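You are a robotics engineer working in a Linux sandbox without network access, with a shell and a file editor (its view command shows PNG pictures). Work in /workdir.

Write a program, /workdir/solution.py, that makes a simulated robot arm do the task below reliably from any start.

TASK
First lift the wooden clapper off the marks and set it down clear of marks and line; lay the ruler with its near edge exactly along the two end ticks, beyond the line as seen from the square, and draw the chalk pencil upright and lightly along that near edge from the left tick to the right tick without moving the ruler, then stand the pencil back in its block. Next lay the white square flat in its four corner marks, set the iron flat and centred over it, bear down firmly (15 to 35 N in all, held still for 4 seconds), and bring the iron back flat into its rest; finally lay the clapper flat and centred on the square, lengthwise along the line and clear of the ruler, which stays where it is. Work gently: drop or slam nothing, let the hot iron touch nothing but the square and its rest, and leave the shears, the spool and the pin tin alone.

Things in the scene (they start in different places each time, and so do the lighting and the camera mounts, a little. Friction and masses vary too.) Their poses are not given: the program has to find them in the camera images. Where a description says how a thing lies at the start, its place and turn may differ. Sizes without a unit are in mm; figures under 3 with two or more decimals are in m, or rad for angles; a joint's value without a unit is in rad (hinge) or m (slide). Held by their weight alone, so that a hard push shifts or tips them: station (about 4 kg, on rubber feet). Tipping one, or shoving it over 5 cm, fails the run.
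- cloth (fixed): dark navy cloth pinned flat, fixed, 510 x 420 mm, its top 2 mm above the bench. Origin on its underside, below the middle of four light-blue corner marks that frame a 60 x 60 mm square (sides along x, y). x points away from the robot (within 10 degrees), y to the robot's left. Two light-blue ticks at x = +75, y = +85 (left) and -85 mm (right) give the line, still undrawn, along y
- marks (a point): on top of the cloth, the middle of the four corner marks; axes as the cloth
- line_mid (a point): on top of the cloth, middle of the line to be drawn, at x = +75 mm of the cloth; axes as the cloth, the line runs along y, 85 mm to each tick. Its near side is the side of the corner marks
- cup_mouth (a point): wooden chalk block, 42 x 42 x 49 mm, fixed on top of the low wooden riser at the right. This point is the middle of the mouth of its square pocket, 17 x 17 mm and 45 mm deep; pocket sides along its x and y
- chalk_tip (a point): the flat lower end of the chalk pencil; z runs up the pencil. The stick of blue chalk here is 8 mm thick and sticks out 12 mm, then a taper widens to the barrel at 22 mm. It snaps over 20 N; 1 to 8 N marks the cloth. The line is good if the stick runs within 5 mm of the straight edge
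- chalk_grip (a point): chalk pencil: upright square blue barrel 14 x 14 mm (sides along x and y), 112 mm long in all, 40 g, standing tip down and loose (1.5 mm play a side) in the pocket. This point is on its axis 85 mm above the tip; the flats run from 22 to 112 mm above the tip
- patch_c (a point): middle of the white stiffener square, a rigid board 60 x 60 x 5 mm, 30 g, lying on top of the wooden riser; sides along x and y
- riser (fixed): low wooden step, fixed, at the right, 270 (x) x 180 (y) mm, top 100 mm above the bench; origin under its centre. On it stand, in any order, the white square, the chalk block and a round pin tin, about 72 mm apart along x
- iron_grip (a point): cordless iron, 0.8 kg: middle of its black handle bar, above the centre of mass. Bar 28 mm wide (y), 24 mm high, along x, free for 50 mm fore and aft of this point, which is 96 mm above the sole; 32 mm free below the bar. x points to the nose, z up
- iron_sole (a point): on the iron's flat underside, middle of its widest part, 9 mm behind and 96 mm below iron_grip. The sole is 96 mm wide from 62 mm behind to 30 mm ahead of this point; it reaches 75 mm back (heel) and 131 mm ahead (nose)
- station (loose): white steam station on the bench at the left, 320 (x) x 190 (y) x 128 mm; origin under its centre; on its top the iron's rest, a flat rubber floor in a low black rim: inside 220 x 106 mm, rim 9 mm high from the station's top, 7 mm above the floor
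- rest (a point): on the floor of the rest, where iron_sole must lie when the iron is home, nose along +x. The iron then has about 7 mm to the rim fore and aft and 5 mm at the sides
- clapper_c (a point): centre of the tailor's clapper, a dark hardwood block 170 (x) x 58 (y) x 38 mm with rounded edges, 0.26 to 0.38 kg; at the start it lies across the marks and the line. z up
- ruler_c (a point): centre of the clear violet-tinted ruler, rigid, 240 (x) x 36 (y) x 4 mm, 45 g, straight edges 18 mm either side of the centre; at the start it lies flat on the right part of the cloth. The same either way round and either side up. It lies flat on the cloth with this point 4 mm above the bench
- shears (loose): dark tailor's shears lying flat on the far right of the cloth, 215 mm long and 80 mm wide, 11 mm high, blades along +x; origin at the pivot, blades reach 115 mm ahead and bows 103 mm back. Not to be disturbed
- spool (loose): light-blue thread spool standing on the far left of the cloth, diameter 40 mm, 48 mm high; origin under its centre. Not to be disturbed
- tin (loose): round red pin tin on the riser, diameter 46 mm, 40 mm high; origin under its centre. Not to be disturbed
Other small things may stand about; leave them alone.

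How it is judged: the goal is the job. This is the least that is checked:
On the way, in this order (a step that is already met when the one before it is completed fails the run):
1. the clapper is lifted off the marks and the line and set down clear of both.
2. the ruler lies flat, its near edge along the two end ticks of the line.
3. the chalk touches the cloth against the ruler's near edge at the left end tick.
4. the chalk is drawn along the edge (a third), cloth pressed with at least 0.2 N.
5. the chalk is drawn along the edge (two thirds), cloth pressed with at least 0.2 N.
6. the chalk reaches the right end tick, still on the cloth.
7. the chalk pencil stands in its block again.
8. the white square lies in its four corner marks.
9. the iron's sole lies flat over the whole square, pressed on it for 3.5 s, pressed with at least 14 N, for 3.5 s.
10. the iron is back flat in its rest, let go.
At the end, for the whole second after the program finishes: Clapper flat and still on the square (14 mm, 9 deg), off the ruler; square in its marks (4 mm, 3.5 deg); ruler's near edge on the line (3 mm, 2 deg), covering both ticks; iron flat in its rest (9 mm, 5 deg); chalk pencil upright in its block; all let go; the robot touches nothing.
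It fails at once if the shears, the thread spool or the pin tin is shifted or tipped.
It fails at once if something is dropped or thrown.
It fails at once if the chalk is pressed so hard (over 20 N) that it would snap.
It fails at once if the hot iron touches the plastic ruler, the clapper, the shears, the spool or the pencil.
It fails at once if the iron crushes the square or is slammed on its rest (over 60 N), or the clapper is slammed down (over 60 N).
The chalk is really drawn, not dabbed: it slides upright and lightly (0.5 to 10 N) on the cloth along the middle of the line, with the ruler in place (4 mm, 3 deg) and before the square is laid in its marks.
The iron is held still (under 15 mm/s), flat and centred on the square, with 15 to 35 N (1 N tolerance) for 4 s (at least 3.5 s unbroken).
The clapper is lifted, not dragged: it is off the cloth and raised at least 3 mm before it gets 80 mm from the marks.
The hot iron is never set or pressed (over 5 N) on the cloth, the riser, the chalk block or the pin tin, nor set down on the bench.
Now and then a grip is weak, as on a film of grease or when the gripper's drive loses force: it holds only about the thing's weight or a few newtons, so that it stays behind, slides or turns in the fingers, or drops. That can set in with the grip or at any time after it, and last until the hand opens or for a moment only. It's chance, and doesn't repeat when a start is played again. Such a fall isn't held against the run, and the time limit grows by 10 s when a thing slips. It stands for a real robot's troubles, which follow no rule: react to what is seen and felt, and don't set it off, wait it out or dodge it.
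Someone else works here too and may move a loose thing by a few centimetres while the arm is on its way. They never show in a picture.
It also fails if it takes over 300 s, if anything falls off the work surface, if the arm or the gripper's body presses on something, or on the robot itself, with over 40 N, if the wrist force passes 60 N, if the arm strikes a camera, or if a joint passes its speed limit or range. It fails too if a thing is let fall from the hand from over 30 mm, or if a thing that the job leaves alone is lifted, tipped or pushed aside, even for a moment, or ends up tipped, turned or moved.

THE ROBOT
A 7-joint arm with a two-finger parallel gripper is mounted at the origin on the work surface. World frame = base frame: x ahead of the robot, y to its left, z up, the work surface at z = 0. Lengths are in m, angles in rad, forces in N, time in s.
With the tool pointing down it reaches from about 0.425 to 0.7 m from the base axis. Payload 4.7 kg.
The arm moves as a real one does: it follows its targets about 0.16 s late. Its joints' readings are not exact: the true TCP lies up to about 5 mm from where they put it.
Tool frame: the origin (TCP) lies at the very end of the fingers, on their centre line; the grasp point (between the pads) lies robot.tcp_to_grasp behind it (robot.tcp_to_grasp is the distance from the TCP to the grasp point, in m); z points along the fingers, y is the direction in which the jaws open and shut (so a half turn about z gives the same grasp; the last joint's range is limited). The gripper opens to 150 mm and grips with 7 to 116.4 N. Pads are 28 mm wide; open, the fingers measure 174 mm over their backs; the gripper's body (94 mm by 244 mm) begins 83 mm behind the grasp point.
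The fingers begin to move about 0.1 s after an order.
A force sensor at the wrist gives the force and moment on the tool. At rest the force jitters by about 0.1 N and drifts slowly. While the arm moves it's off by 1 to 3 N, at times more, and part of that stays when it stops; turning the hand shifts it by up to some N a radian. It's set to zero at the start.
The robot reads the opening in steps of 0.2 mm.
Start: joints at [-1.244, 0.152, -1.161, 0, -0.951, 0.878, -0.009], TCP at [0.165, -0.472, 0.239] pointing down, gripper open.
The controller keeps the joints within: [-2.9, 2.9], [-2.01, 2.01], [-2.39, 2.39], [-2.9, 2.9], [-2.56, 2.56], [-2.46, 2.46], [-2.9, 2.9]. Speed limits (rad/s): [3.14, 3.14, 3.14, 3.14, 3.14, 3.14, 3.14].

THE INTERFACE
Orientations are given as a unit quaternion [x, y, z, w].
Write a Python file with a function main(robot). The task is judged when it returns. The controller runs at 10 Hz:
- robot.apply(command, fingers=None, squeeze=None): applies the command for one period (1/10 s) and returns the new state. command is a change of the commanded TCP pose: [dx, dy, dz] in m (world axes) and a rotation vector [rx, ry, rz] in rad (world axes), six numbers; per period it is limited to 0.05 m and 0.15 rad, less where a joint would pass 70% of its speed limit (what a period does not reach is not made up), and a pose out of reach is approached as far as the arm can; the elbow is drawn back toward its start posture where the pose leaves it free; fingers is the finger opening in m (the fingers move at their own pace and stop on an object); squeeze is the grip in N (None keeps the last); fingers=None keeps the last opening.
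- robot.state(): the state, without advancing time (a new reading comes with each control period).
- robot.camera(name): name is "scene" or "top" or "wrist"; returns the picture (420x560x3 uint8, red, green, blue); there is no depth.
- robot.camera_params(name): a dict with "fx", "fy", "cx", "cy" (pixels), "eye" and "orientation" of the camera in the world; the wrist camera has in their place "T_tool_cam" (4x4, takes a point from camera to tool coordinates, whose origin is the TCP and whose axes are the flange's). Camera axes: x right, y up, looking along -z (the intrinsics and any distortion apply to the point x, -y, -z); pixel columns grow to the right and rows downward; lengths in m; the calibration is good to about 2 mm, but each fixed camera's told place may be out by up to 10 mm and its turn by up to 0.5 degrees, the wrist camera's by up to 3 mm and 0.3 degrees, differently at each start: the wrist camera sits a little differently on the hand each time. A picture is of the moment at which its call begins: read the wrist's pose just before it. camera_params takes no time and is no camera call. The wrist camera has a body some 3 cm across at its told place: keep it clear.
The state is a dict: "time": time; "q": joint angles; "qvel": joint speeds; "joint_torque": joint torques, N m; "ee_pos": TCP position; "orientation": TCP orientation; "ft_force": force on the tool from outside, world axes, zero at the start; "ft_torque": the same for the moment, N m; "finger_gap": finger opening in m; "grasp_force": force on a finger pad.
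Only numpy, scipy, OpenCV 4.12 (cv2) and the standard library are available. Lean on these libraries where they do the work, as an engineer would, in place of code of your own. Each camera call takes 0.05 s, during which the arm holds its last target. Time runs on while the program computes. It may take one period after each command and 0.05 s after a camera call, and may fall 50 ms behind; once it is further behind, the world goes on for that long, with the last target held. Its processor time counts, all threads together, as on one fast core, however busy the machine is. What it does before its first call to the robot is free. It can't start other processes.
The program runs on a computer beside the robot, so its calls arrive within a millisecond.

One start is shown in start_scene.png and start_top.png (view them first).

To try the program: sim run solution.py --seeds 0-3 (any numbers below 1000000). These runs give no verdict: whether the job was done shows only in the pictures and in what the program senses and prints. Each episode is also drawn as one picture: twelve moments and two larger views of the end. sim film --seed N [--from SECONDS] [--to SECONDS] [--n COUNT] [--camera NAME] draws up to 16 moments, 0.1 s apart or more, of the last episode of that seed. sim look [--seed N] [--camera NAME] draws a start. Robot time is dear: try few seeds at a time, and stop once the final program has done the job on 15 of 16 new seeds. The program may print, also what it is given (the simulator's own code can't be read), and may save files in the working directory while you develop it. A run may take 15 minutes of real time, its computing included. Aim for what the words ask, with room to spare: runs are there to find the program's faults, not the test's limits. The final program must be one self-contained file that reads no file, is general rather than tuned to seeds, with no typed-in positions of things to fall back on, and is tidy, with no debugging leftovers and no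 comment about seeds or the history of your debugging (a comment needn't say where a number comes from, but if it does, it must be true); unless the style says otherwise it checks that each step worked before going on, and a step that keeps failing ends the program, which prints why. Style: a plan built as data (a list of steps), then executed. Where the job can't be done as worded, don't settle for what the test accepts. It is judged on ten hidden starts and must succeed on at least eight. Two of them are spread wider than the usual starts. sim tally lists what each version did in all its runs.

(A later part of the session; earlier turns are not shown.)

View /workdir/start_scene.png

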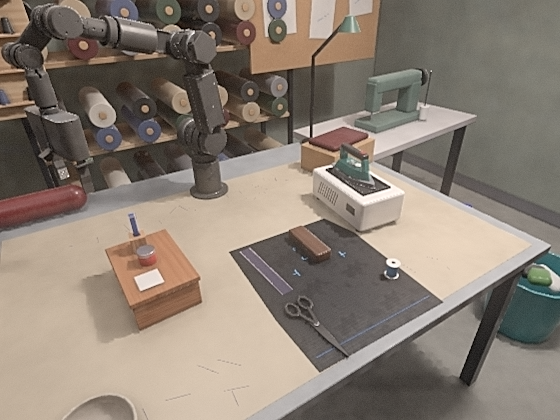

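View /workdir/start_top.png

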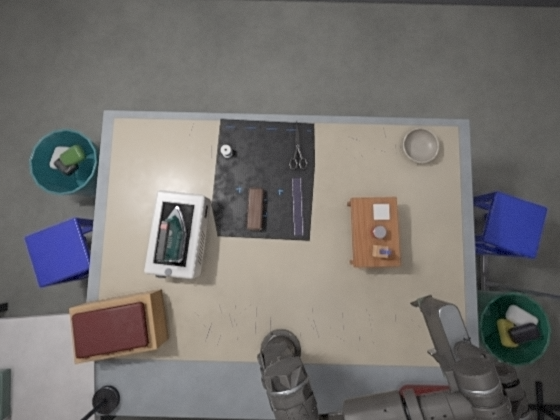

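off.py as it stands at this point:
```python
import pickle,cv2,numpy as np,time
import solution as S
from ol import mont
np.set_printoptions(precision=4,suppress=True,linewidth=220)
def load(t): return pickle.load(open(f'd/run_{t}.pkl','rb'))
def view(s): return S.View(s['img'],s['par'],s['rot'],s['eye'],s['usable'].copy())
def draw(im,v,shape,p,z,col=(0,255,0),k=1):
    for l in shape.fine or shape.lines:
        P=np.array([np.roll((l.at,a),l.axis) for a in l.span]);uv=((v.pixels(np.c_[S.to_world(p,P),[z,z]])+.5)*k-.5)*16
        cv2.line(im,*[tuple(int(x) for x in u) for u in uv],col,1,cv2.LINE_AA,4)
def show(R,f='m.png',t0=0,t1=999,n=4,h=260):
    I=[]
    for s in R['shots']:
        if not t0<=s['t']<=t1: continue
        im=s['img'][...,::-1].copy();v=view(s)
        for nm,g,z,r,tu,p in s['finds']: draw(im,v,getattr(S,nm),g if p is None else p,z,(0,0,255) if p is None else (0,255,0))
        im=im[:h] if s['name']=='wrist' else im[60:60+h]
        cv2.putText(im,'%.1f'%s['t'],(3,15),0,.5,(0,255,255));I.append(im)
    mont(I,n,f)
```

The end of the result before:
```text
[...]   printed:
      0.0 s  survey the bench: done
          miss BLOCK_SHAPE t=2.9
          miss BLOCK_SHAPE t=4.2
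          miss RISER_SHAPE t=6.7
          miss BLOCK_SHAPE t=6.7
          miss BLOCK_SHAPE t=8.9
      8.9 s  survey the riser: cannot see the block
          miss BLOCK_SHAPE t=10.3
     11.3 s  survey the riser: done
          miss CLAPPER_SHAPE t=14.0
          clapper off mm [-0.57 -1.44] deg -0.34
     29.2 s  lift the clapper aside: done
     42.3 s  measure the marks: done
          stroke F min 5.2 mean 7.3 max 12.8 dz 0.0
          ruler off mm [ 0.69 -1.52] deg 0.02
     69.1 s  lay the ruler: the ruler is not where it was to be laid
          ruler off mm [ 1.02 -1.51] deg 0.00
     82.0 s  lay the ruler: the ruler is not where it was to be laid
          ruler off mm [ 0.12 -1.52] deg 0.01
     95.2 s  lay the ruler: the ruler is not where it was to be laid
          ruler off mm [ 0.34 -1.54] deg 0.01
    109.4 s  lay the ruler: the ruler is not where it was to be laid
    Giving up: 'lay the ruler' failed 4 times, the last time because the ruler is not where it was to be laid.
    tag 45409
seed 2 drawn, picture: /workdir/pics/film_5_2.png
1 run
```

```bash
cd /workdir; python3 -c "
from off import *
R=load(45409);show(R);print(R['jo'],R['co'],R['poses'])
for l in R['log']:
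  if 44<l['time']<70: print('%.1f'%l['time'],(l['tgt']*1e3).round(1),((l['tcp']-l['tgt'])*1e3).round(1),'%.2f'%l['yaw'],(l['ft_force']-[0,0,l['zero']]).round(1),round(l['finger_gap']*1e3,1),round(l['grasp_force'],1))
" | awk 'NR<6||NR%2==0'
```

View /workdir/m.png

```text
[ 0.     -0.0017  0.0022  0.0018  0.001  -0.0008 -0.0018] [-0.0015  0.0012 -0.0007 -0.001   0.0003 -0.0016] {'marks': array([ 0.5485, -0.0385, -0.1208]), 'riser': array([ 0.5029, -0.3626, -0.0754]), 'rim': array([ 0.5075,  0.3844, -0.1848]), 'iron': array([ 0.4888,  0.3879, -0.1848]), 'clapper': array([ 0.3927,  0.1016, -1.7065]), 'ruler': array([ 0.6392, -0.0498, -1.6915]), 'square': array([ 0.5863, -0.3734, -0.4395]), 'block': array([ 0.5048, -0.3597,  0.3608]), 'tin': array([ 0.5035, -0.3595, -0.0377])}
44.1 [ 515.3 -196.9   72. ] [ 7.8 -1.7  0.1] -0.03 [0.7 0.6 2.5] 45.9 0.0
44.2 [ 513.8 -196.7   72. ] [ 8.9 -2.   0.8] -0.01 [0.2 0.6 2.3] 45.9 0.0
44.3 [ 513.8 -196.7   72. ] [ 7.2 -2.   1.4] -0.01 [0.  1.1 2.7] 45.9 0.0
44.4 [ 513.8 -196.7   72. ] [ 4.7 -1.5  1.3] -0.01 [0.  1.1 2.3] 45.9 0.0
44.5 [ 513.8 -196.7   72. ] [ 2.2 -0.8  0.8] -0.01 [-0.1  1.1  2.5] 45.9 0.0
44.8 [ 514.3 -196.7   71.7] [-0.5 -0.4  0.8] 0.04 [0.1 1.1 2.4] 59.6 0.0
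45.0 [ 515.7 -196.7   70.7] [-1.9 -0.4  1.6] 0.19 [-0.1  0.5  1.9] 79.6 0.0
45.2 [ 517.7 -196.7   69.4] [-3.9 -0.3  2.9] 0.40 [-0.7  1.   2.8] 80.0 0.0
45.4 [ 520.1 -196.7   67.8] [-6.5 -0.2  3.6] 0.64 [-0.6  1.3  2.6] 80.0 0.0
45.6 [ 522.6 -196.8   66.2] [-9.8  0.1  1.7] 0.91 [-1.2  0.9  1.9] 80.0 0.0
45.8 [ 524.9 -196.8   64.6] [-10.   -0.7   1.3] 1.15 [-2.3  1.7  2.4] 80.0 0.0
46.0 [ 526.9 -196.8   63.3] [-9.4 -0.8  1.1] 1.36 [-1.3  0.8  2.7] 80.0 0.0
46.2 [ 528.3 -196.8   62.3] [-8.4 -0.9  0.6] 1.51 [-1.3  1.2  2.5] 80.0 0.0
46.4 [ 528.8 -196.8   62. ] [-7.2 -1.  -0.1] 1.56 [-2.   1.   2.5] 80.0 0.0
46.6 [ 528.8 -196.8   46.2] [-6.2 -1.  15.1] 1.56 [-2.1  0.7  2.8] 80.0 0.0
46.8 [ 528.8 -196.8   21.7] [-1.8 -1.1 32.7] 1.56 [-2.   0.1  2.8] 80.0 0.0
47.0 [ 528.8 -196.8   17. ] [ 2.  -1.1 13.3] 1.56 [-1.3  0.8  1.2] 80.0 0.0
47.2 [ 528.8 -196.8   17. ] [ 0.2 -0.1  1.9] 1.56 [-1.8  0.9  2.3] 80.0 0.0
47.4 [ 528.8 -196.8   17. ] [ 0.2 -0.1  0.8] 1.56 [-1.7  0.8  2.5] 80.0 0.0
47.6 [ 528.8 -196.8   17. ] [-0.   0.   0.5] 1.56 [-1.7  0.8  2.5] 80.0 0.0
47.8 [ 528.8 -196.8   15.4] [-0.2  0.1  1.9] 1.56 [-1.9  0.9  0.1] 80.0 0.0
48.0 [ 528.8 -196.8   13.8] [-0.1  0.1  2.3] 1.56 [-1.6  0.8 -0.2] 80.0 0.0
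48.2 [ 528.8 -196.8   12.2] [-0.2  0.1  2.3] 1.56 [-1.7  0.9 -0.3] 80.0 0.0
48.4 [ 528.8 -196.8   10.6] [-0.2  0.1  2.3] 1.56 [-1.4  1.   0.1] 80.0 0.0
48.6 [ 528.8 -196.8    9. ] [-0.2  0.1  2.3] 1.56 [-1.5  0.9 -0.2] 80.0 0.0
48.8 [ 528.8 -196.8    7.4] [-0.2  0.1  2.3] 1.56 [-1.5  0.9 -0.2] 80.0 0.0
49.0 [ 528.8 -196.8    5.8] [-0.2  0.1  2.3] 1.56 [-1.8  1.2 -0. ] 80.0 0.0
49.2 [ 528.8 -196.8    4.2] [-0.2  0.1  2.3] 1.56 [-1.7  1.1  0.1] 80.0 0.0
49.4 [ 528.8 -196.8    3. ] [-0.1  0.1  2.2] 1.56 [-1.3  1.   4.8] 80.0 2.3
49.6 [ 528.8 -196.8    5.1] [-0.1  0.1 -0. ] 1.56 [-1.1  0.9  5.7] 80.0 2.9
49.8 [ 528.8 -196.8    5.2] [-0.1  0.1 -0.1] 1.56 [-1.2  0.9  5.6] 80.0 2.9
50.0 [ 528.8 -196.8    5.3] [-0.1  0.1 -0.2] 1.56 [-1.2  0.9  5.7] 80.0 2.9
50.2 [ 528.8 -195.     5.3] [-0.2 -1.7 -0.2] 1.56 [-1.2  0.5  5.7] 80.0 2.9
50.4 [ 528.9 -190.8    5.4] [-0.2 -5.9 -0.3] 1.56 [-1.7 -1.2  8.3] 80.0 4.3
50.6 [ 528.9 -184.8    5.8] [ -0.3 -11.6  -0.8] 1.56 [-1.8 -2.1 12.5] 80.0 6.4
50.8 [ 529.  -178.8    6.3] [  0.3 -13.2  -1.3] 1.56 [-1.8 -1.8 10.3] 80.0 5.2
51.0 [ 529.1 -172.8    6.7] [  0.5 -13.1  -1.6] 1.56 [-1.6 -1.4  8.4] 80.0 4.2
51.2 [ 529.1 -166.8    7. ] [  0.4 -12.9  -1.9] 1.56 [-1.8 -1.3  6.8] 80.0 3.6
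51.4 [ 529.2 -160.8    7.1] [  0.4 -12.8  -2. ] 1.56 [-1.6 -1.5  6.4] 80.0 3.3
51.6 [ 529.3 -155.4    7.2] [  0.4 -12.1  -2.1] 1.56 [-1.9 -1.   6. ] 80.0 3.1
51.8 [ 529.3 -152.4    7.3] [ 0.4 -9.4 -2.2] 1.56 [-1.8 -0.6  5.5] 80.0 2.9
52.0 [ 529.3 -151.8    7.3] [ 0.5 -6.3 -2.2] 1.56 [-1.7 -0.4  5.4] 80.0 2.7
52.2 [ 529.3 -151.8    7.4] [ 0.5 -4.9 -2.2] 1.56 [-1.6 -0.7  5.4] 80.0 2.7
52.4 [ 529.3 -151.8   10.5] [ 0.5 -4.8 -5.4] 1.56 [-1.6 -0.6  3.9] 80.0 2.0
52.6 [ 529.3 -151.8   24.3] [  0.5  -0.8 -19. ] 1.56 [-1.1  3.4  0.3] 80.0 0.0
52.8 [ 529.3 -151.8   32.5] [ -4.5   3.9 -17.5] 1.56 [-2.1  0.8  0.2] 80.0 0.0
53.0 [ 529.3 -151.8   54.9] [ -1.4   3.5 -26.3] 1.56 [-0.8  1.2 -0.4] 49.6 0.0
53.2 [ 529.2 -151.8   60.1] [  0.2   1.6 -11.4] 1.55 [-1.8  0.8  1. ] 46.1 0.0
53.4 [ 528.2 -151.8   60.9] [ 1.1  0.3 -1.6] 1.44 [-1.4  0.9 -0.1] 45.9 0.0
53.6 [ 526.5 -151.8   62.3] [ 1.5  0.1 -1.6] 1.26 [-1.7  1.4 -0.7] 45.9 0.0
53.8 [ 524.3 -151.8   64. ] [ 3.5 -0.4 -0.9] 1.03 [-0.8  1.7 -0.6] 45.9 0.0
54.0 [ 521.8 -151.8   66. ] [ 5.7 -0.9  0.6] 0.77 [-1.2  0.8 -0.5] 45.9 0.0
54.2 [ 519.3 -151.7   68. ] [ 7.9 -1.5  2.5] 0.52 [-0.9  1.1 -0.5] 45.9 0.0
54.4 [ 517.1 -151.7   69.7] [ 7.5 -1.5  2.7] 0.29 [-0.2  0.6 -0.1] 45.9 0.0
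54.6 [ 515.4 -151.7   71.1] [ 6.9 -1.4  3.2] 0.11 [-0.4  1.2 -0.4] 45.9 0.0
54.8 [ 514.4 -151.7   71.9] [ 6.1 -1.4  3.9] 0.00 [-0.   1.2 -0.3] 45.9 0.0
55.0 [ 514.3 -151.7   72. ] [ 5.  -1.4  4.8] -0.01 [0.7 0.8 0.3] 45.9 0.0
55.2 [ 514.3 -151.7   72. ] [ 2.9 -0.8  3.4] -0.01 [-0.   0.8 -0.1] 45.9 0.0
55.5 [ 516.7 -152.1   70.1] [-1.9  0.4  3.1] -0.01 [ 0.   1.  -0.2] 45.9 0.0
55.7 [ 527.4 -154.2   61.9] [-13.3   2.7  10.6] -0.02 [-1.9  1.4 -1.1] 45.9 0.0
55.9 [ 529.8 -154.7   55.6] [-10.4   1.5   7.3] -0.02 [0.  1.2 0.4] 45.9 0.0
56.1 [ 529.8 -154.7   32.8] [-0.2 -1.5 24.7] -0.02 [0.2 0.6 1.7] 45.9 0.0
56.3 [ 529.8 -154.7   18. ] [ 3.6 -1.9 24.8] -0.02 [-0.9  0.6 -1.2] 45.9 0.0
56.5 [ 529.8 -154.7   11. ] [ 0.3 -0.5 11.7] -0.02 [ 0.1  1.  -0.3] 45.9 0.0
56.7 [ 529.8 -154.7   11. ] [-0.1 -0.2  3. ] -0.02 [-0.   1.  -0.3] 45.9 0.0
56.9 [ 529.8 -154.7   11. ] [-0.1 -0.2  0.8] -0.02 [ 0.2  0.9 -0.2] 45.9 0.0
57.1 [ 529.8 -154.7   11. ] [-0.2 -0.2  0.4] -0.02 [ 0.2  0.9 -0.1] 45.9 0.0
57.3 [ 529.8 -154.7    9.4] [-0.2 -0.2  1.9] -0.02 [ 0.2  0.8 -0. ] 45.9 0.0
57.5 [ 529.8 -154.7    7.8] [-0.3 -0.2  2.3] -0.02 [-0.   1.1  0.4] 45.9 0.0
57.7 [ 529.8 -154.7    6.2] [-0.3 -0.2  2.3] -0.02 [0.  1.1 0. ] 45.9 0.0
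57.9 [ 529.8 -154.7    4.6] [-0.3 -0.2  2.3] -0.02 [-0.1  0.8  0.3] 45.9 0.0
58.1 [ 529.8 -154.7    3. ] [-0.3 -0.2  2.3] -0.02 [-0.2  1.   0. ] 45.9 0.0
58.3 [ 529.8 -154.7    1.4] [-0.3 -0.2  2.3] -0.02 [-0.1  1.1  0.1] 45.9 0.0
58.5 [ 529.8 -154.7   -0.2] [-0.3 -0.2  2.3] -0.02 [-0.   0.8  0. ] 45.9 0.0
58.7 [ 529.8 -154.7    1.1] [-0.3 -0.2  0. ] -0.02 [-0.1  1.1  5.4] 45.9 2.6
58.9 [ 529.8 -154.7    1.6] [-0.3 -0.2 -0.6] -0.02 [-0.1  1.   5.4] 45.9 2.6
59.1 [ 529.8 -154.7    1.6] [-0.3 -0.2 -0.6] -0.02 [-0.   1.   5.3] 45.9 2.6
59.3 [ 529.8 -154.7    1.6] [-0.3 -0.2 -0.6] -0.02 [-0.   1.1  5.4] 45.9 2.6
59.5 [ 529.8 -154.7    1.6] [-0.3 -0.2 -0.6] -0.02 [-0.   1.4  5.3] 42.6 2.6
59.7 [ 529.8 -154.7    1.6] [-0.3 -0.1 -0.6] -0.02 [-0.1  1.3  5.3] 35.5 29.9
59.9 [ 529.8 -154.7    1.6] [-0.3 -0.1 -0.6] -0.02 [0.1 1.3 5.2] 35.5 29.8
60.1 [ 529.8 -154.7    1.6] [-0.3 -0.1 -0.6] -0.02 [0.1 1.2 5.4] 35.5 29.8
60.3 [ 529.8 -154.7    9.1] [-0.3 -0.1 -8.1] -0.02 [0.1 1.4 5.1] 35.5 29.8
60.5 [ 529.8 -154.7   16.6] [ -0.3  -0.  -15.5] -0.02 [-0.3  1.5 -1.5] 35.3 30.0
60.7 [ 529.8 -154.7   26.5] [ -5.3   1.4 -17.1] -0.02 [ 0.2  1.  -0.4] 35.3 30.0
60.9 [ 532.6 -149.9   30. ] [-3.8 -4.6 -8.1] -0.02 [-0.2  0.8  0.3] 35.3 30.0
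61.1 [ 550.3 -119.7   30. ] [-19.6 -34.6  -0.5] -0.02 [-1.1 -0.4  0.8] 35.3 30.0
61.3 [574.1 -79.1  30. ] [-28.9 -51.1   3.1] -0.02 [-1.1  0.8 -1. ] 35.3 30.0
61.5 [591.8 -48.8  30. ] [-26.1 -42.3   2.5] -0.02 [ 0.9  0.3 -0.8] 35.3 30.0
61.7 [595.  -44.1  30. ] [-8.8 -8.7  2.2] -0.04 [ 0.4  1.4 -0.3] 35.3 30.0
61.9 [597.7 -44.4  30. ] [-2.   2.2  1. ] -0.13 [-0.2  1.1 -0.5] 35.3 30.0
62.1 [602.5 -45.   30. ] [-5.4  2.6  0.4] -0.31 [-0.1  0.5 -0.6] 35.3 30.0
62.3 [608.8 -45.8  30. ] [-7.4  3.1  0.4] -0.54 [-0.1  0.1 -0.8] 35.3 30.0
62.5 [615.9 -46.7  30. ] [-8.6  3.4  0.4] -0.79 [ 0.3  0.5 -0.6] 35.3 30.0
62.7 [623.1 -47.5  30. ] [-9.   3.8  0.3] -1.05 [ 0.2 -0.1 -0.5] 35.3 30.0
62.9 [629.9 -48.4  30. ] [-8.5  4.   0.3] -1.30 [0.5 0.  0. ] 35.3 30.0
63.1 [635.5 -49.   30. ] [-7.3  4.1  0.2] -1.50 [ 0.3 -1.   0.1] 35.3 30.0
63.3 [639.4 -49.5  30. ] [-5.2  4.1  0.2] -1.64 [-0.3 -0.7 -1.3] 35.3 30.0
63.5 [640.8 -49.7  30. ] [-2.3  3.9  0.1] -1.69 [ 0.3 -1.  -0.5] 35.3 30.0
63.7 [640.8 -49.7  27.6] [-0.1  3.8  2.5] -1.69 [-0.  -0.7 -0.3] 35.3 30.0
63.9 [640.8 -49.7  17.6] [ 0.1  2.7 11.1] -1.69 [-0.6 -0.7 -0.3] 35.3 30.0
64.1 [640.8 -49.7   7.6] [ 2.1  0.5 17.2] -1.69 [ 0.2 -1.2 -0.8] 35.3 30.0
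64.3 [640.8 -49.7   7.6] [ 1.1 -0.   4.1] -1.69 [-0.  -0.8 -0.8] 35.3 30.0
64.5 [640.8 -49.7   7.6] [ 0.4 -0.1  1.1] -1.69 [ 0.2 -0.9 -0.4] 35.3 30.0
64.7 [640.8 -49.7   7.6] [ 0.1 -0.2  0.6] -1.69 [-0.  -0.8 -0.4] 35.3 30.0
64.9 [640.8 -49.7   7.6] [ 0.1 -0.2  0.5] -1.69 [-0.  -0.9 -0.4] 35.3 30.0
65.1 [640.8 -49.7   7.6] [ 0.1 -0.2  0.5] -1.69 [ 0.  -0.9 -0.5] 35.3 30.0
65.3 [640.8 -49.7   7.6] [ 0.2 -0.2  0.5] -1.69 [-0.5 -0.7 -0.6] 35.3 30.0
65.5 [640.8 -49.7   7.6] [ 0.  -0.2  0. ] -1.69 [-0.3 -0.8 -0.5] 35.3 30.0
65.7 [640.8 -49.7   7. ] [ 0.  -0.2  0.6] -1.69 [-0.3 -0.7  0. ] 35.3 30.0
65.9 [640.8 -49.7   5.8] [ 0.5 -0.2  1.8] -1.69 [-0.3 -0.8 -0.1] 35.3 30.0
66.1 [640.8 -49.7   4.6] [ 0.5 -0.2  2.3] -1.69 [-0.5 -0.7 -0.3] 35.3 30.0
66.3 [640.8 -49.7   3.4] [-0.5 -0.1  1.7] -1.69 [ 0.  -0.7  0. ] 35.3 30.0
66.5 [640.8 -49.7   2.2] [-0.8 -0.1  1.7] -1.69 [-0.2 -1.  -0. ] 35.3 30.0
66.7 [640.8 -49.7   1. ] [-1.1 -0.1  1.7] -1.69 [ 0.  -0.9 -0. ] 35.3 30.0
66.9 [640.8 -49.7  -0.2] [-1.4 -0.1  1.6] -1.69 [-0.3 -0.8  0.8] 35.3 30.5
67.1 [640.8 -49.7   1. ] [-1.3 -0.1  0. ] -1.69 [-0.5 -0.7  4. ] 35.3 32.1
67.3 [640.8 -49.7   1. ] [-1.3 -0.1 -0. ] -1.69 [-0.6 -0.7  4.1] 35.3 32.1
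67.5 [640.8 -49.7   1. ] [-1.3 -0.1 -0. ] -1.69 [-12.1   1.   14.9] 43.9 7.4
67.7 [640.8 -49.7   5.4] [-6.   0.5 -4.3] -1.69 [-11.5   0.9  14.4] 45.9 7.1
67.9 [640.8 -49.7  18. ] [ -6.3   0.5 -16.8] -1.69 [-0.1 -0.4 -0.3] 45.9 0.0
68.1 [640.8 -49.7  32.8] [ -6.3   0.3 -27.5] -1.69 [ 0.3 -0.6  0.1] 45.9 0.0
68.3 [640.8 -49.7  55.6] [ -2.1  -0.  -31. ] -1.69 [ 0.4 -1.2  0.4] 45.9 0.0
68.5 [641.1 -47.3  61.9] [ -0.2  -2.6 -12.6] -1.69 [ 0.1 -0.8  0.9] 45.9 0.0
68.7 [642.3 -37.1  70.1] [ -1.8 -12.7  -9.8] -1.69 [-0.4 -0.7  0. ] 45.9 0.0
68.9 [642.6 -34.8  72. ] [ -1.6 -13.1  -4.3] -1.69 [ 0.1 -0.4  1. ] 45.9 0.0
69.1 [642.6 -34.8  72. ] [-0.3  0.3 -0.2] -1.69 [-0.   2.4  0.4] 45.9 0.0
69.4 [642.6 -34.8  83.1] [ -0.5   0.7 -10.9] -1.69 [-0.6 -0.7 -0.4] 45.9 0.0
69.6 [642.2 -34.9  83.1] [-0.1 -2.6 -3.2] -1.69 [-0.3 -0.3  1.1] 45.9 0.0
69.8 [641.  -35.3  72. ] [ 1.8  0.2 13.2] -1.69 [-0.  -0.8  2.8] 45.9 0.0
70.0 [641.  -35.3  72. ] [2.  0.4 6.8] -1.69 [-0.5 -0.8  0.6] 45.9 0.0
```

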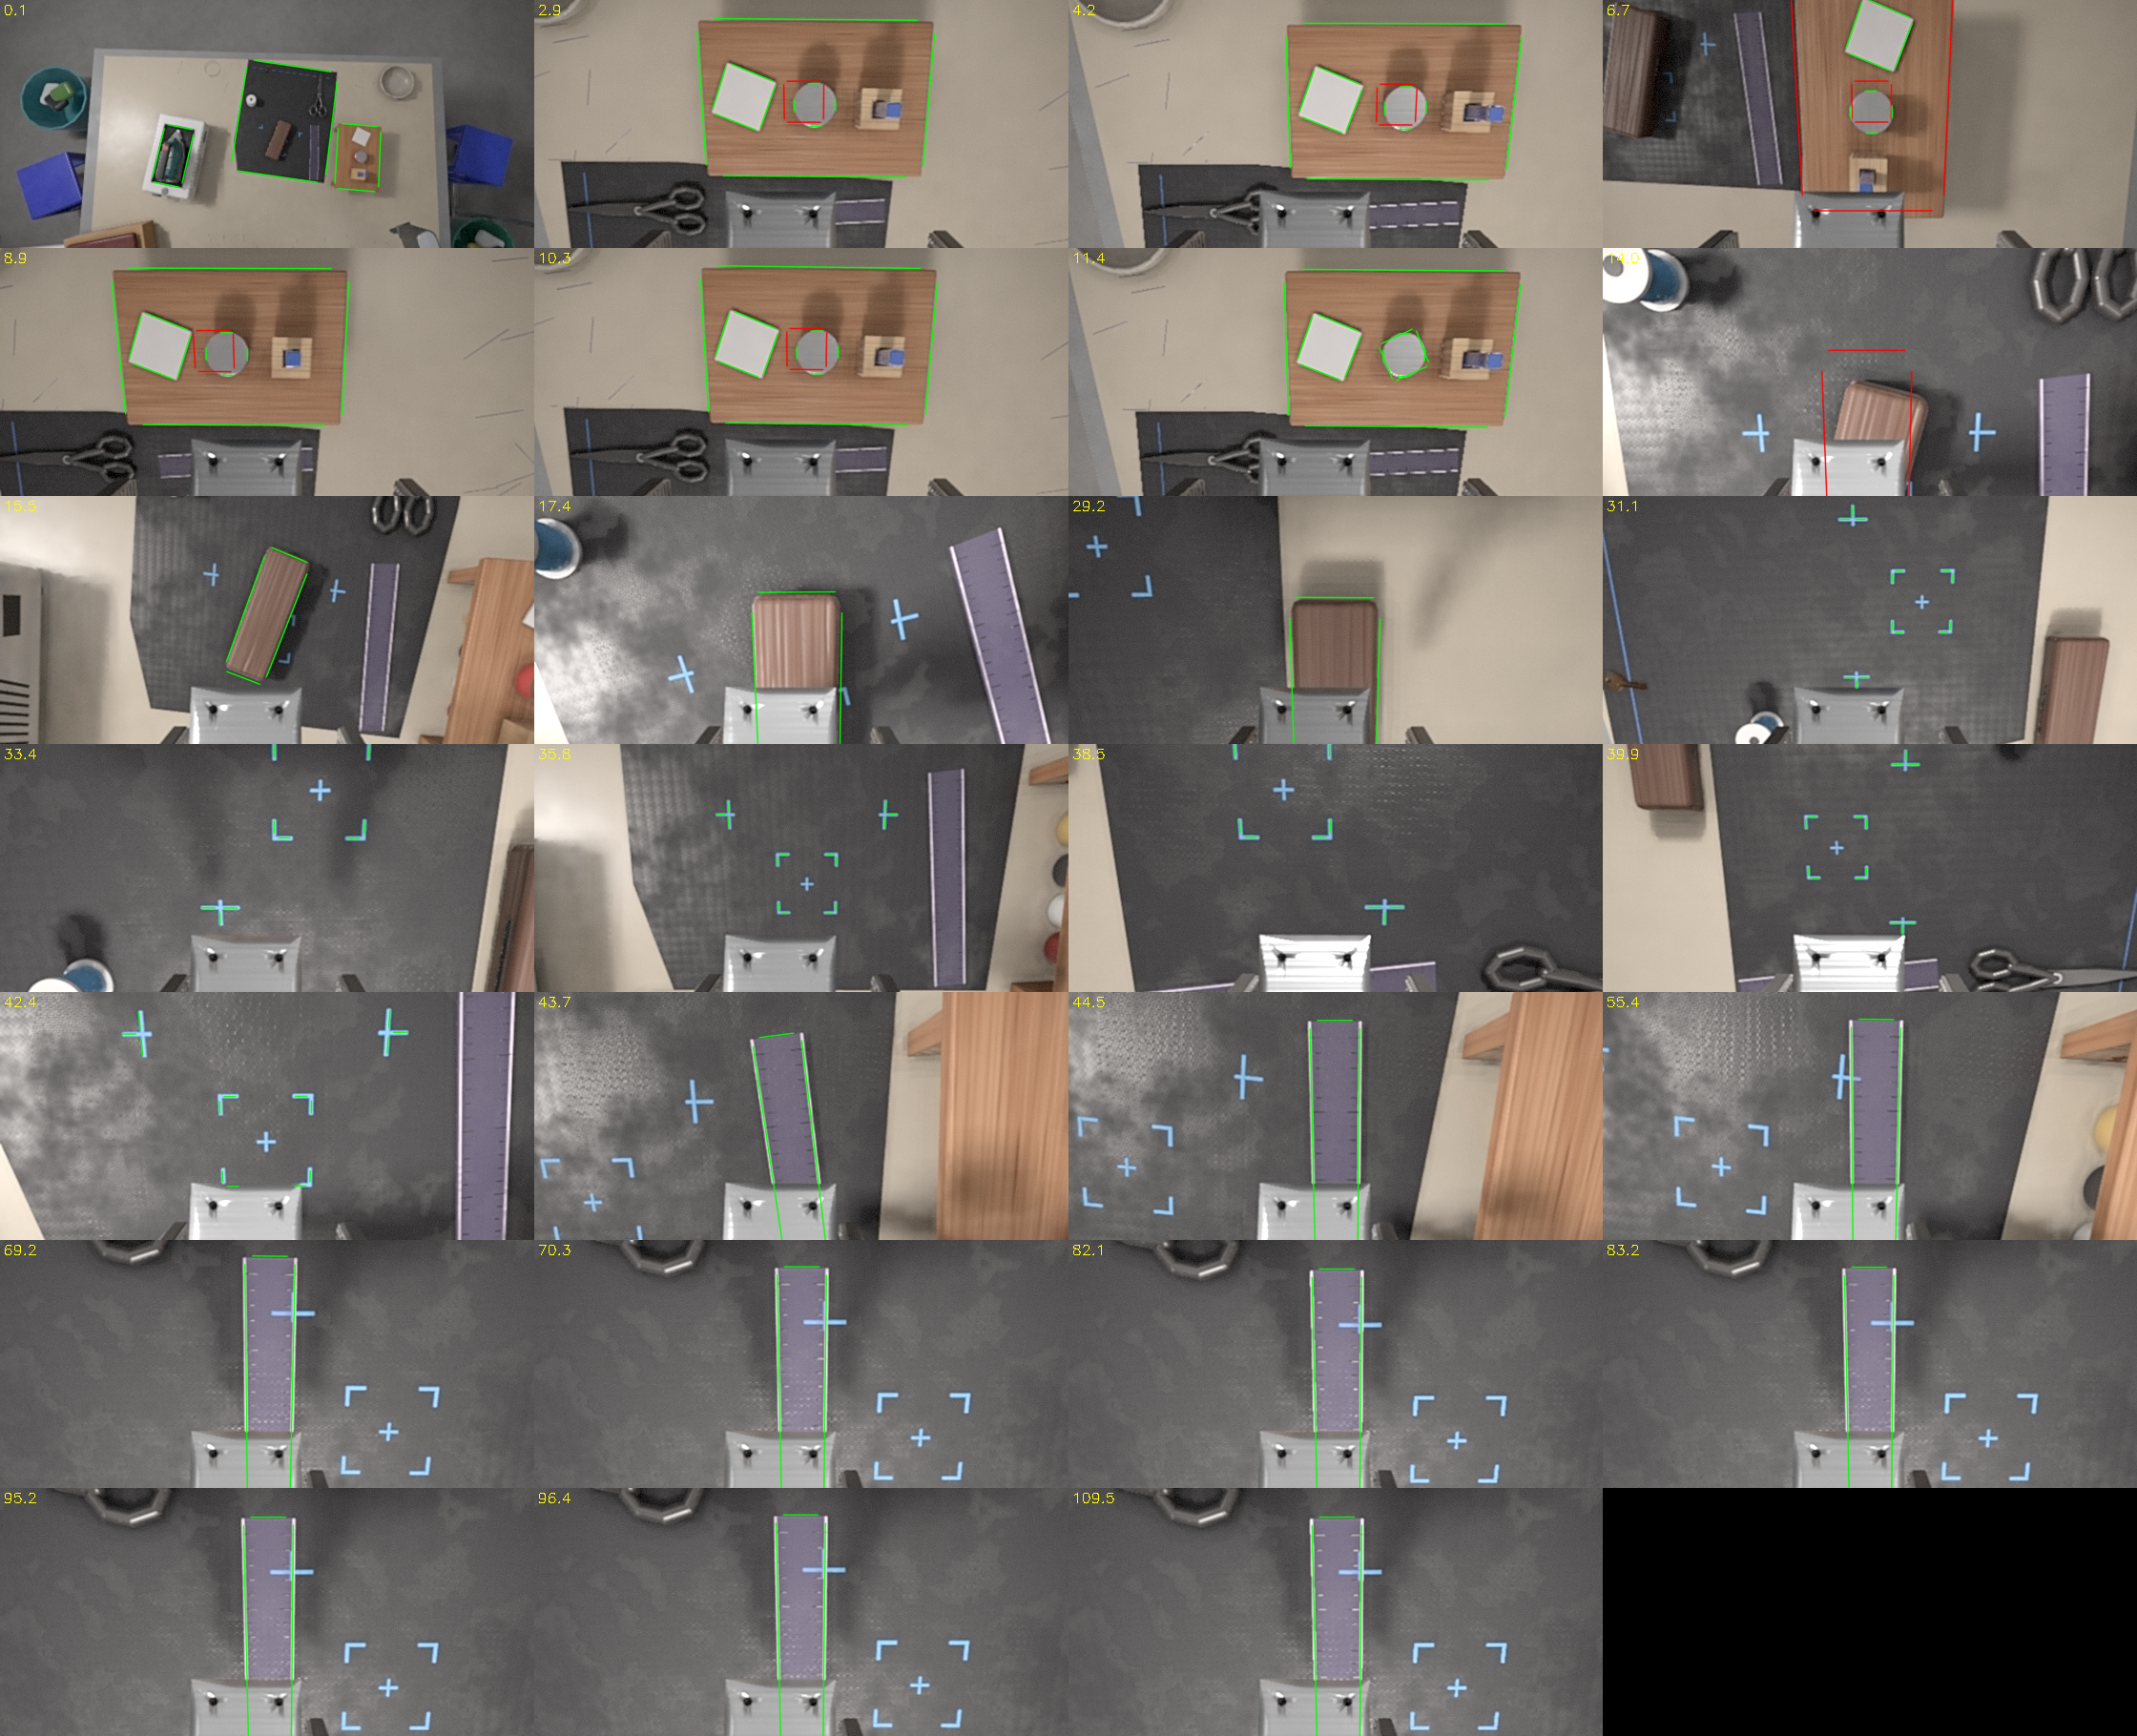

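```bash
cd /workdir; python3 -c "
from off import *
np.set_printoptions(precision=1)
R=load(45409);L=R['log']
for a,b in ((63.3,68.2),(57.5,61)):
  q0=None
  for l,n in zip(L,L[1:]):
    if a<l['time']<b:
      if q0 is None: q0=l['q']
      print('%.1f'%l['time'],'z %.1f'%(l['tgt'][2]*1e3),((n['tcp']-l['tgt'])*1e3),(l['q']-q0)[[0,1,2,4,5]]*1e3,l['joint_torque'][[0,1,2,4,5]])
"
```

```text
63.3 z 30.0 [-2.8  3.9  0.1] [0. 0. 0. 0. 0.] [ -2.7 -31.8  35.1   4.7   1.1]
63.4 z 30.0 [-1.9  3.9  0.1] [-0.   5.5  7.6  1.4  3.5] [ -2.9 -32.   35.1   4.7   1.1]
63.5 z 30.0 [-0.9  3.8  0.1] [-0.   9.5 13.1  2.3  6. ] [ -2.9 -32.1  35.1   4.7   1.2]
63.6 z 28.8 [-0.1  3.8  1.3] [ 0.  11.7 16.1  3.   7.5] [ -4.6 -31.9  34.9   4.7   1.1]
63.7 z 27.6 [0.1 3.5 1.9] [-0.3 13.2 16.7  3.9  7.9] [ -4.3 -31.9  34.5   4.7   1.1]
63.8 z 24.5 [0.1 2.7 4.2] [-1.6 14.5 16.7  4.7  7.9] [ -3.9 -31.8  31.    4.8   0.4]
63.9 z 17.6 [ 0.4  1.6 10. ] [-2.8 16.5 16.8  6.4  7.9] [ -4.2 -31.3  21.6   4.8  -1.2]
64.0 z 10.7 [ 2.1  0.5 14.1] [-3.7 20.1 15.3  9.8  3. ] [ -3.8 -30.   13.9   4.5  -1.1]
64.1 z 7.6 [ 3.1 -0.  10.1] [ -4.1  25.6   6.5  13.5 -10.9] [ -3.9 -33.   15.5   4.6  -1.1]
64.2 z 7.6 [ 1.1 -0.   4.1] [ -4.3  29.7  -1.4  15.6 -16.3] [ -3.9 -33.8  16.    4.9  -1.2]
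64.3 z 7.6 [ 0.4 -0.1  1.7] [ -4.4  31.   -5.   16.8 -18.7] [ -3.9 -33.   15.5   4.7  -1.2]
64.4 z 7.6 [ 0.4 -0.1  1.1] [ -4.4  31.1  -6.4  17.3 -20. ] [ -3.9 -32.3  15.1   4.6  -1.1]
64.5 z 7.6 [ 0.2 -0.2  0.8] [ -4.4  31.1  -7.2  17.3 -20.5] [ -3.8 -32.3  15.2   4.6  -1.2]
64.6 z 7.6 [ 0.1 -0.2  0.6] [ -4.4  31.1  -7.5  17.3 -20.7] [ -3.7 -32.   15.1   4.4  -1.1]
64.7 z 7.6 [ 0.  -0.2  0.5] [ -4.4  31.1  -7.7  17.3 -20.9] [ -3.7 -31.7  15.1   4.2  -1.1]
64.8 z 7.6 [ 0.1 -0.2  0.5] [ -4.4  31.1  -7.8  17.3 -21. ] [ -3.6 -31.4  15.1   4.   -1.1]
64.9 z 7.6 [ 0.1 -0.2  0.5] [ -4.4  31.1  -7.8  17.3 -21.1] [ -3.5 -31.   15.1   3.7  -1.1]
65.0 z 7.6 [ 0.1 -0.2  0.5] [ -4.4  31.1  -7.8  17.3 -21.2] [ -3.4 -30.6  15.1   3.3  -1.1]
65.1 z 7.6 [ 0.2 -0.2  0.5] [ -4.4  31.1  -7.8  17.3 -21.3] [ -3.4 -30.2  15.2   3.   -1.1]
65.2 z 7.6 [ 0.2 -0.2  0.5] [ -4.4  31.1  -7.8  17.3 -21.4] [ -3.3 -31.9  15.3   2.6  -1.2]
65.3 z 7.6 [-0.1 -0.2  0. ] [ -4.4  31.8  -7.9  17.3 -21.4] [ -3.2 -32.7  15.4   2.2  -1.2]
65.4 z 7.6 [ 0.  -0.2  0. ] [ -4.4  31.8  -7.8  17.3 -21.4] [ -3.1 -32.5  15.6   1.7  -1.3]
65.5 z 7.6 [-0.  -0.2 -0. ] [ -4.4  31.9  -7.8  17.3 -21.4] [ -3.1 -33.   15.8   1.2  -1.3]
65.6 z 7.6 [ 0.  -0.2  0. ] [ -4.4  31.9  -7.8  17.3 -21.4] [ -3.  -33.5  16.    0.7  -1.4]
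65.7 z 7.0 [ 0.1 -0.2  0.6] [ -4.4  31.8  -7.8  17.3 -21.7] [ -2.9 -33.4  15.9   0.2  -1.2]
65.8 z 6.4 [ 0.5 -0.2  1.2] [ -4.4  31.8  -7.8  17.3 -22.7] [ -2.9 -32.1  15.   -0.1  -1.2]
65.9 z 5.8 [ 0.7 -0.2  1.8] [ -4.4  31.9  -7.8  17.3 -23.3] [ -2.8 -30.1  13.8  -0.3  -1.2]
66.0 z 5.2 [ 0.5 -0.2  1.7] [ -4.4  32.5  -8.6  17.4 -24.4] [ -2.7 -32.1  14.9  -0.3  -1.1]
66.1 z 4.6 [-0.5 -0.1  1. ] [ -4.4  33.4  -9.9  16.7 -24.6] [ -2.6 -32.6  15.3   0.3  -1.2]
66.2 z 4.0 [-0.5 -0.1  1.1] [ -4.4  33.9 -10.4  16.7 -25.7] [ -2.6 -32.2  15.    0.6  -1.1]
66.3 z 3.4 [-0.6 -0.1  1.1] [ -4.4  34.5 -11.   16.7 -26.5] [ -2.5 -32.3  15.1   1.1  -1.1]
66.4 z 2.8 [-0.8 -0.1  1.1] [ -4.4  35.  -11.6  16.7 -27.4] [ -2.4 -32.3  15.    1.7  -1.1]
66.5 z 2.2 [-0.9 -0.1  1.1] [ -4.4  35.5 -12.2  16.7 -28.2] [ -2.3 -32.3  15.    2.3  -1.1]
66.6 z 1.6 [-1.1 -0.1  1.1] [ -4.4  36.  -12.9  16.7 -29. ] [ -2.3 -32.3  15.    3.1  -1.1]
66.7 z 1.0 [-1.2 -0.1  1. ] [ -4.4  36.5 -13.5  16.7 -29.9] [ -2.2 -32.3  15.    4.   -1.1]
66.8 z 0.4 [-1.4 -0.1  1. ] [ -4.4  37.1 -14.1  16.7 -30.7] [ -2.1 -32.3  15.    5.   -1.1]
66.9 z -0.2 [-1.3 -0.1  1.2] [ -4.4  37.5 -14.6  17.9 -30.5] [ -2.  -31.8  14.7   4.6  -1.2]
67.0 z -0.8 [-1.3 -0.1  1.8] [ -4.4  37.7 -14.7  19.1 -29.3] [ -2.  -30.6  14.    4.5  -1.2]
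67.1 z 1.0 [-1.3 -0.1 -0. ] [ -4.4  37.7 -14.7  19.6 -28.7] [ -2.  -30.9  14.1   4.3  -1.2]
67.2 z 1.0 [-1.3 -0.1 -0. ] [ -4.4  37.7 -14.7  19.6 -28.7] [ -2.  -33.5  15.6   3.9  -0.9]
67.3 z 1.0 [-1.3 -0.1 -0. ] [ -4.4  37.7 -14.7  19.6 -28.7] [ -2.  -33.9  16.    3.7  -0.7]
67.4 z 1.0 [-1.3 -0.1 -0. ] [ -4.4  37.7 -14.8  19.6 -28.7] [ -2.  -33.9  16.1   3.6  -0.7]
67.5 z 1.0 [-5.2  0.4  0.1] [ -4.2  37.2 -15.   17.7 -20.1] [ -2.  -33.9  16.2   3.5  -2.1]
67.6 z 1.0 [-6.   0.5  0.1] [ -4.2  37.1 -15.1  17.5 -18. ] [ -2.  -33.8  16.2   3.4  -2.4]
67.7 z 5.4 [-6.2  0.5 -4.3] [ -4.2  37.1 -15.   17.3 -17.8] [ -2.  -38.3  18.7   3.5  -2.1]
67.8 z 13.6 [ -6.3   0.5 -12.4] [ -4.3  37.2 -14.7  17.2 -17.4] [ -2.  -53.1  27.7   2.1  -0.9]
67.9 z 18.0 [ -6.5   0.5 -16.5] [ -4.3  36.8 -14.4  16.8 -16.7] [ -2.  -62.2  35.4   0.2   1.2]
68.0 z 22.4 [ -6.3   0.3 -17.1] [ -4.5  33.9  -9.5  13.  -13.1] [ -1.8 -64.   36.4   0.4   1.1]
68.1 z 32.8 [ -3.9   0.1 -19. ] [-4.5 27.1  0.7  8.6 -6.4] [ -1.7 -62.1  35.3   0.1   1.2]
57.5 z 7.8 [-0.3 -0.2  1.5] [0. 0. 0. 0. 0.] [  3.6 -24.7  14.3   4.2  -1.2]
57.6 z 7.0 [-0.3 -0.2  1.5] [-0.   0.8 -0.9  0.7 -1.1] [  3.6 -24.7  14.3   4.2  -1.1]
57.7 z 6.2 [-0.3 -0.2  1.5] [-0.   1.6 -1.8  1.3 -2.1] [  3.6 -24.7  14.3   4.2  -1.2]
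57.8 z 5.4 [-0.3 -0.2  1.5] [-0.   2.5 -2.7  2.  -3.2] [  3.5 -24.7  14.3   4.2  -1.2]
57.9 z 4.6 [-0.3 -0.2  1.5] [-0.   3.3 -3.6  2.7 -4.2] [  3.5 -24.7  14.3   4.2  -1.2]
58.0 z 3.8 [-0.3 -0.2  1.5] [-0.   4.1 -4.5  3.4 -5.3] [  3.4 -24.7  14.3   4.1  -1.2]
58.1 z 3.0 [-0.3 -0.2  1.5] [-0.   4.9 -5.4  4.1 -6.4] [  3.4 -24.8  14.3   4.1  -1.1]
58.2 z 2.2 [-0.3 -0.2  1.5] [ 0.   5.8 -6.3  4.8 -7.4] [  3.4 -24.8  14.3   4.1  -1.2]
58.3 z 1.4 [-0.3 -0.2  1.5] [ 0.   6.6 -7.2  5.4 -8.5] [  3.3 -24.8  14.2   4.1  -1.2]
58.4 z 0.6 [-0.3 -0.2  1.5] [-0.   7.5 -8.1  6.1 -9.5] [  3.3 -24.8  14.2   4.1  -1.2]
58.5 z -0.2 [-0.3 -0.2  1.5] [ -0.    8.3  -9.    6.8 -10.6] [  3.2 -24.8  14.2   4.1  -1.2]
58.6 z -1.0 [-0.3 -0.2  2.1] [ -0.    8.7  -9.2   7.7 -10. ] [  3.2 -23.3  13.    3.9  -1.2]
58.7 z 1.1 [-0.3 -0.2 -0. ] [-0.   8.8 -9.2  8.4 -9.2] [  3.2 -23.5  13.    3.8  -1.2]
58.8 z 1.6 [-0.3 -0.2 -0.6] [ 0.   8.9 -9.2  8.4 -9.2] [  3.2 -27.8  15.    3.2  -0.7]
58.9 z 1.6 [-0.3 -0.2 -0.6] [-0.   8.9 -9.2  8.4 -9.2] [  3.2 -29.5  16.    2.8  -0.4]
59.0 z 1.6 [-0.3 -0.2 -0.6] [-0.   8.9 -9.2  8.4 -9.2] [  3.2 -29.8  16.2   2.7  -0.2]
59.1 z 1.6 [-0.3 -0.2 -0.6] [-0.   8.8 -9.2  8.4 -9.2] [  3.2 -29.9  16.3   2.6  -0.2]
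59.2 z 1.6 [-0.3 -0.2 -0.6] [-0.   8.9 -9.2  8.4 -9.2] [  3.2 -29.9  16.3   2.6  -0.2]
59.3 z 1.6 [-0.3 -0.2 -0.6] [-0.   8.9 -9.2  8.4 -9.2] [  3.2 -29.9  16.3   2.6  -0.2]
59.4 z 1.6 [-0.3 -0.2 -0.6] [-0.   8.9 -9.2  8.4 -9.2] [  3.2 -29.9  16.3   2.7  -0.2]
59.5 z 1.6 [-0.3 -0.1 -0.6] [ 0.2  8.9 -9.2  8.4 -9.1] [  3.2 -29.9  16.3   2.6  -0.2]
59.6 z 1.6 [-0.3 -0.1 -0.6] [ 0.2  8.8 -9.2  8.4 -9.1] [  3.2 -29.9  16.3   2.7  -0.1]
59.7 z 1.6 [-0.3 -0.1 -0.6] [ 0.2  8.9 -9.2  8.4 -9.1] [  3.2 -29.9  16.3   2.7  -0.1]
59.8 z 1.6 [-0.3 -0.1 -0.6] [ 0.2  8.9 -9.2  8.4 -9.1] [  3.2 -30.   16.3   2.7  -0.1]
59.9 z 1.6 [-0.3 -0.1 -0.6] [ 0.2  8.8 -9.2  8.4 -9.1] [  3.2 -30.   16.2   2.7  -0.1]
60.0 z 1.6 [-0.3 -0.1 -0.6] [ 0.2  8.8 -9.2  8.4 -9.1] [  3.2 -30.   16.2   2.7  -0.1]
60.1 z 1.6 [-0.3 -0.1 -0.6] [ 0.2  8.9 -9.2  8.4 -9.1] [  3.2 -30.   16.2   2.7  -0.1]
60.2 z 4.0 [-0.3 -0.1 -2.9] [ 0.2  8.8 -9.2  8.4 -9.1] [  3.2 -32.8  17.5   2.4   0.1]
60.3 z 9.1 [-0.3 -0.1 -8.1] [ 0.2  8.9 -9.2  8.4 -9.1] [  3.2 -43.4  22.7   0.9   1.3]
60.4 z 14.3 [ -0.3  -0.  -13.2] [  0.2   8.3  -9.6   7.6 -10.4] [  3.2 -51.1  31.3  -0.4   1.2]
60.5 z 16.6 [ -3.3   0.8 -13.4] [ 0.1  5.  -8.1  2.5 -3.9] [  3.1 -53.7  35.9   0.    1.1]
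60.6 z 20.1 [ -5.3   1.4 -10.7] [ 0.1 -1.2 -0.9 -2.3 11. ] [  3.  -50.8  34.7   0.1   1. ]
60.7 z 26.5 [ -2.1   0.4 -11.1] [ 0.1 -6.7  6.7 -5.5 12.6] [  2.9 -51.7  34.1  -0.3   1.2]
60.8 z 30.0 [-1.   0.1 -8.1] [  0.1 -12.9  14.5 -10.2  19. ] [  2.8 -50.5  33.9  -0.1   1.1]
60.9 z 30.0 [-3.  -4.9 -2.8] [  0.2 -17.6  21.3 -13.7  25.1] [  4.4 -49.1  33.5  -0.1   1.1]
```

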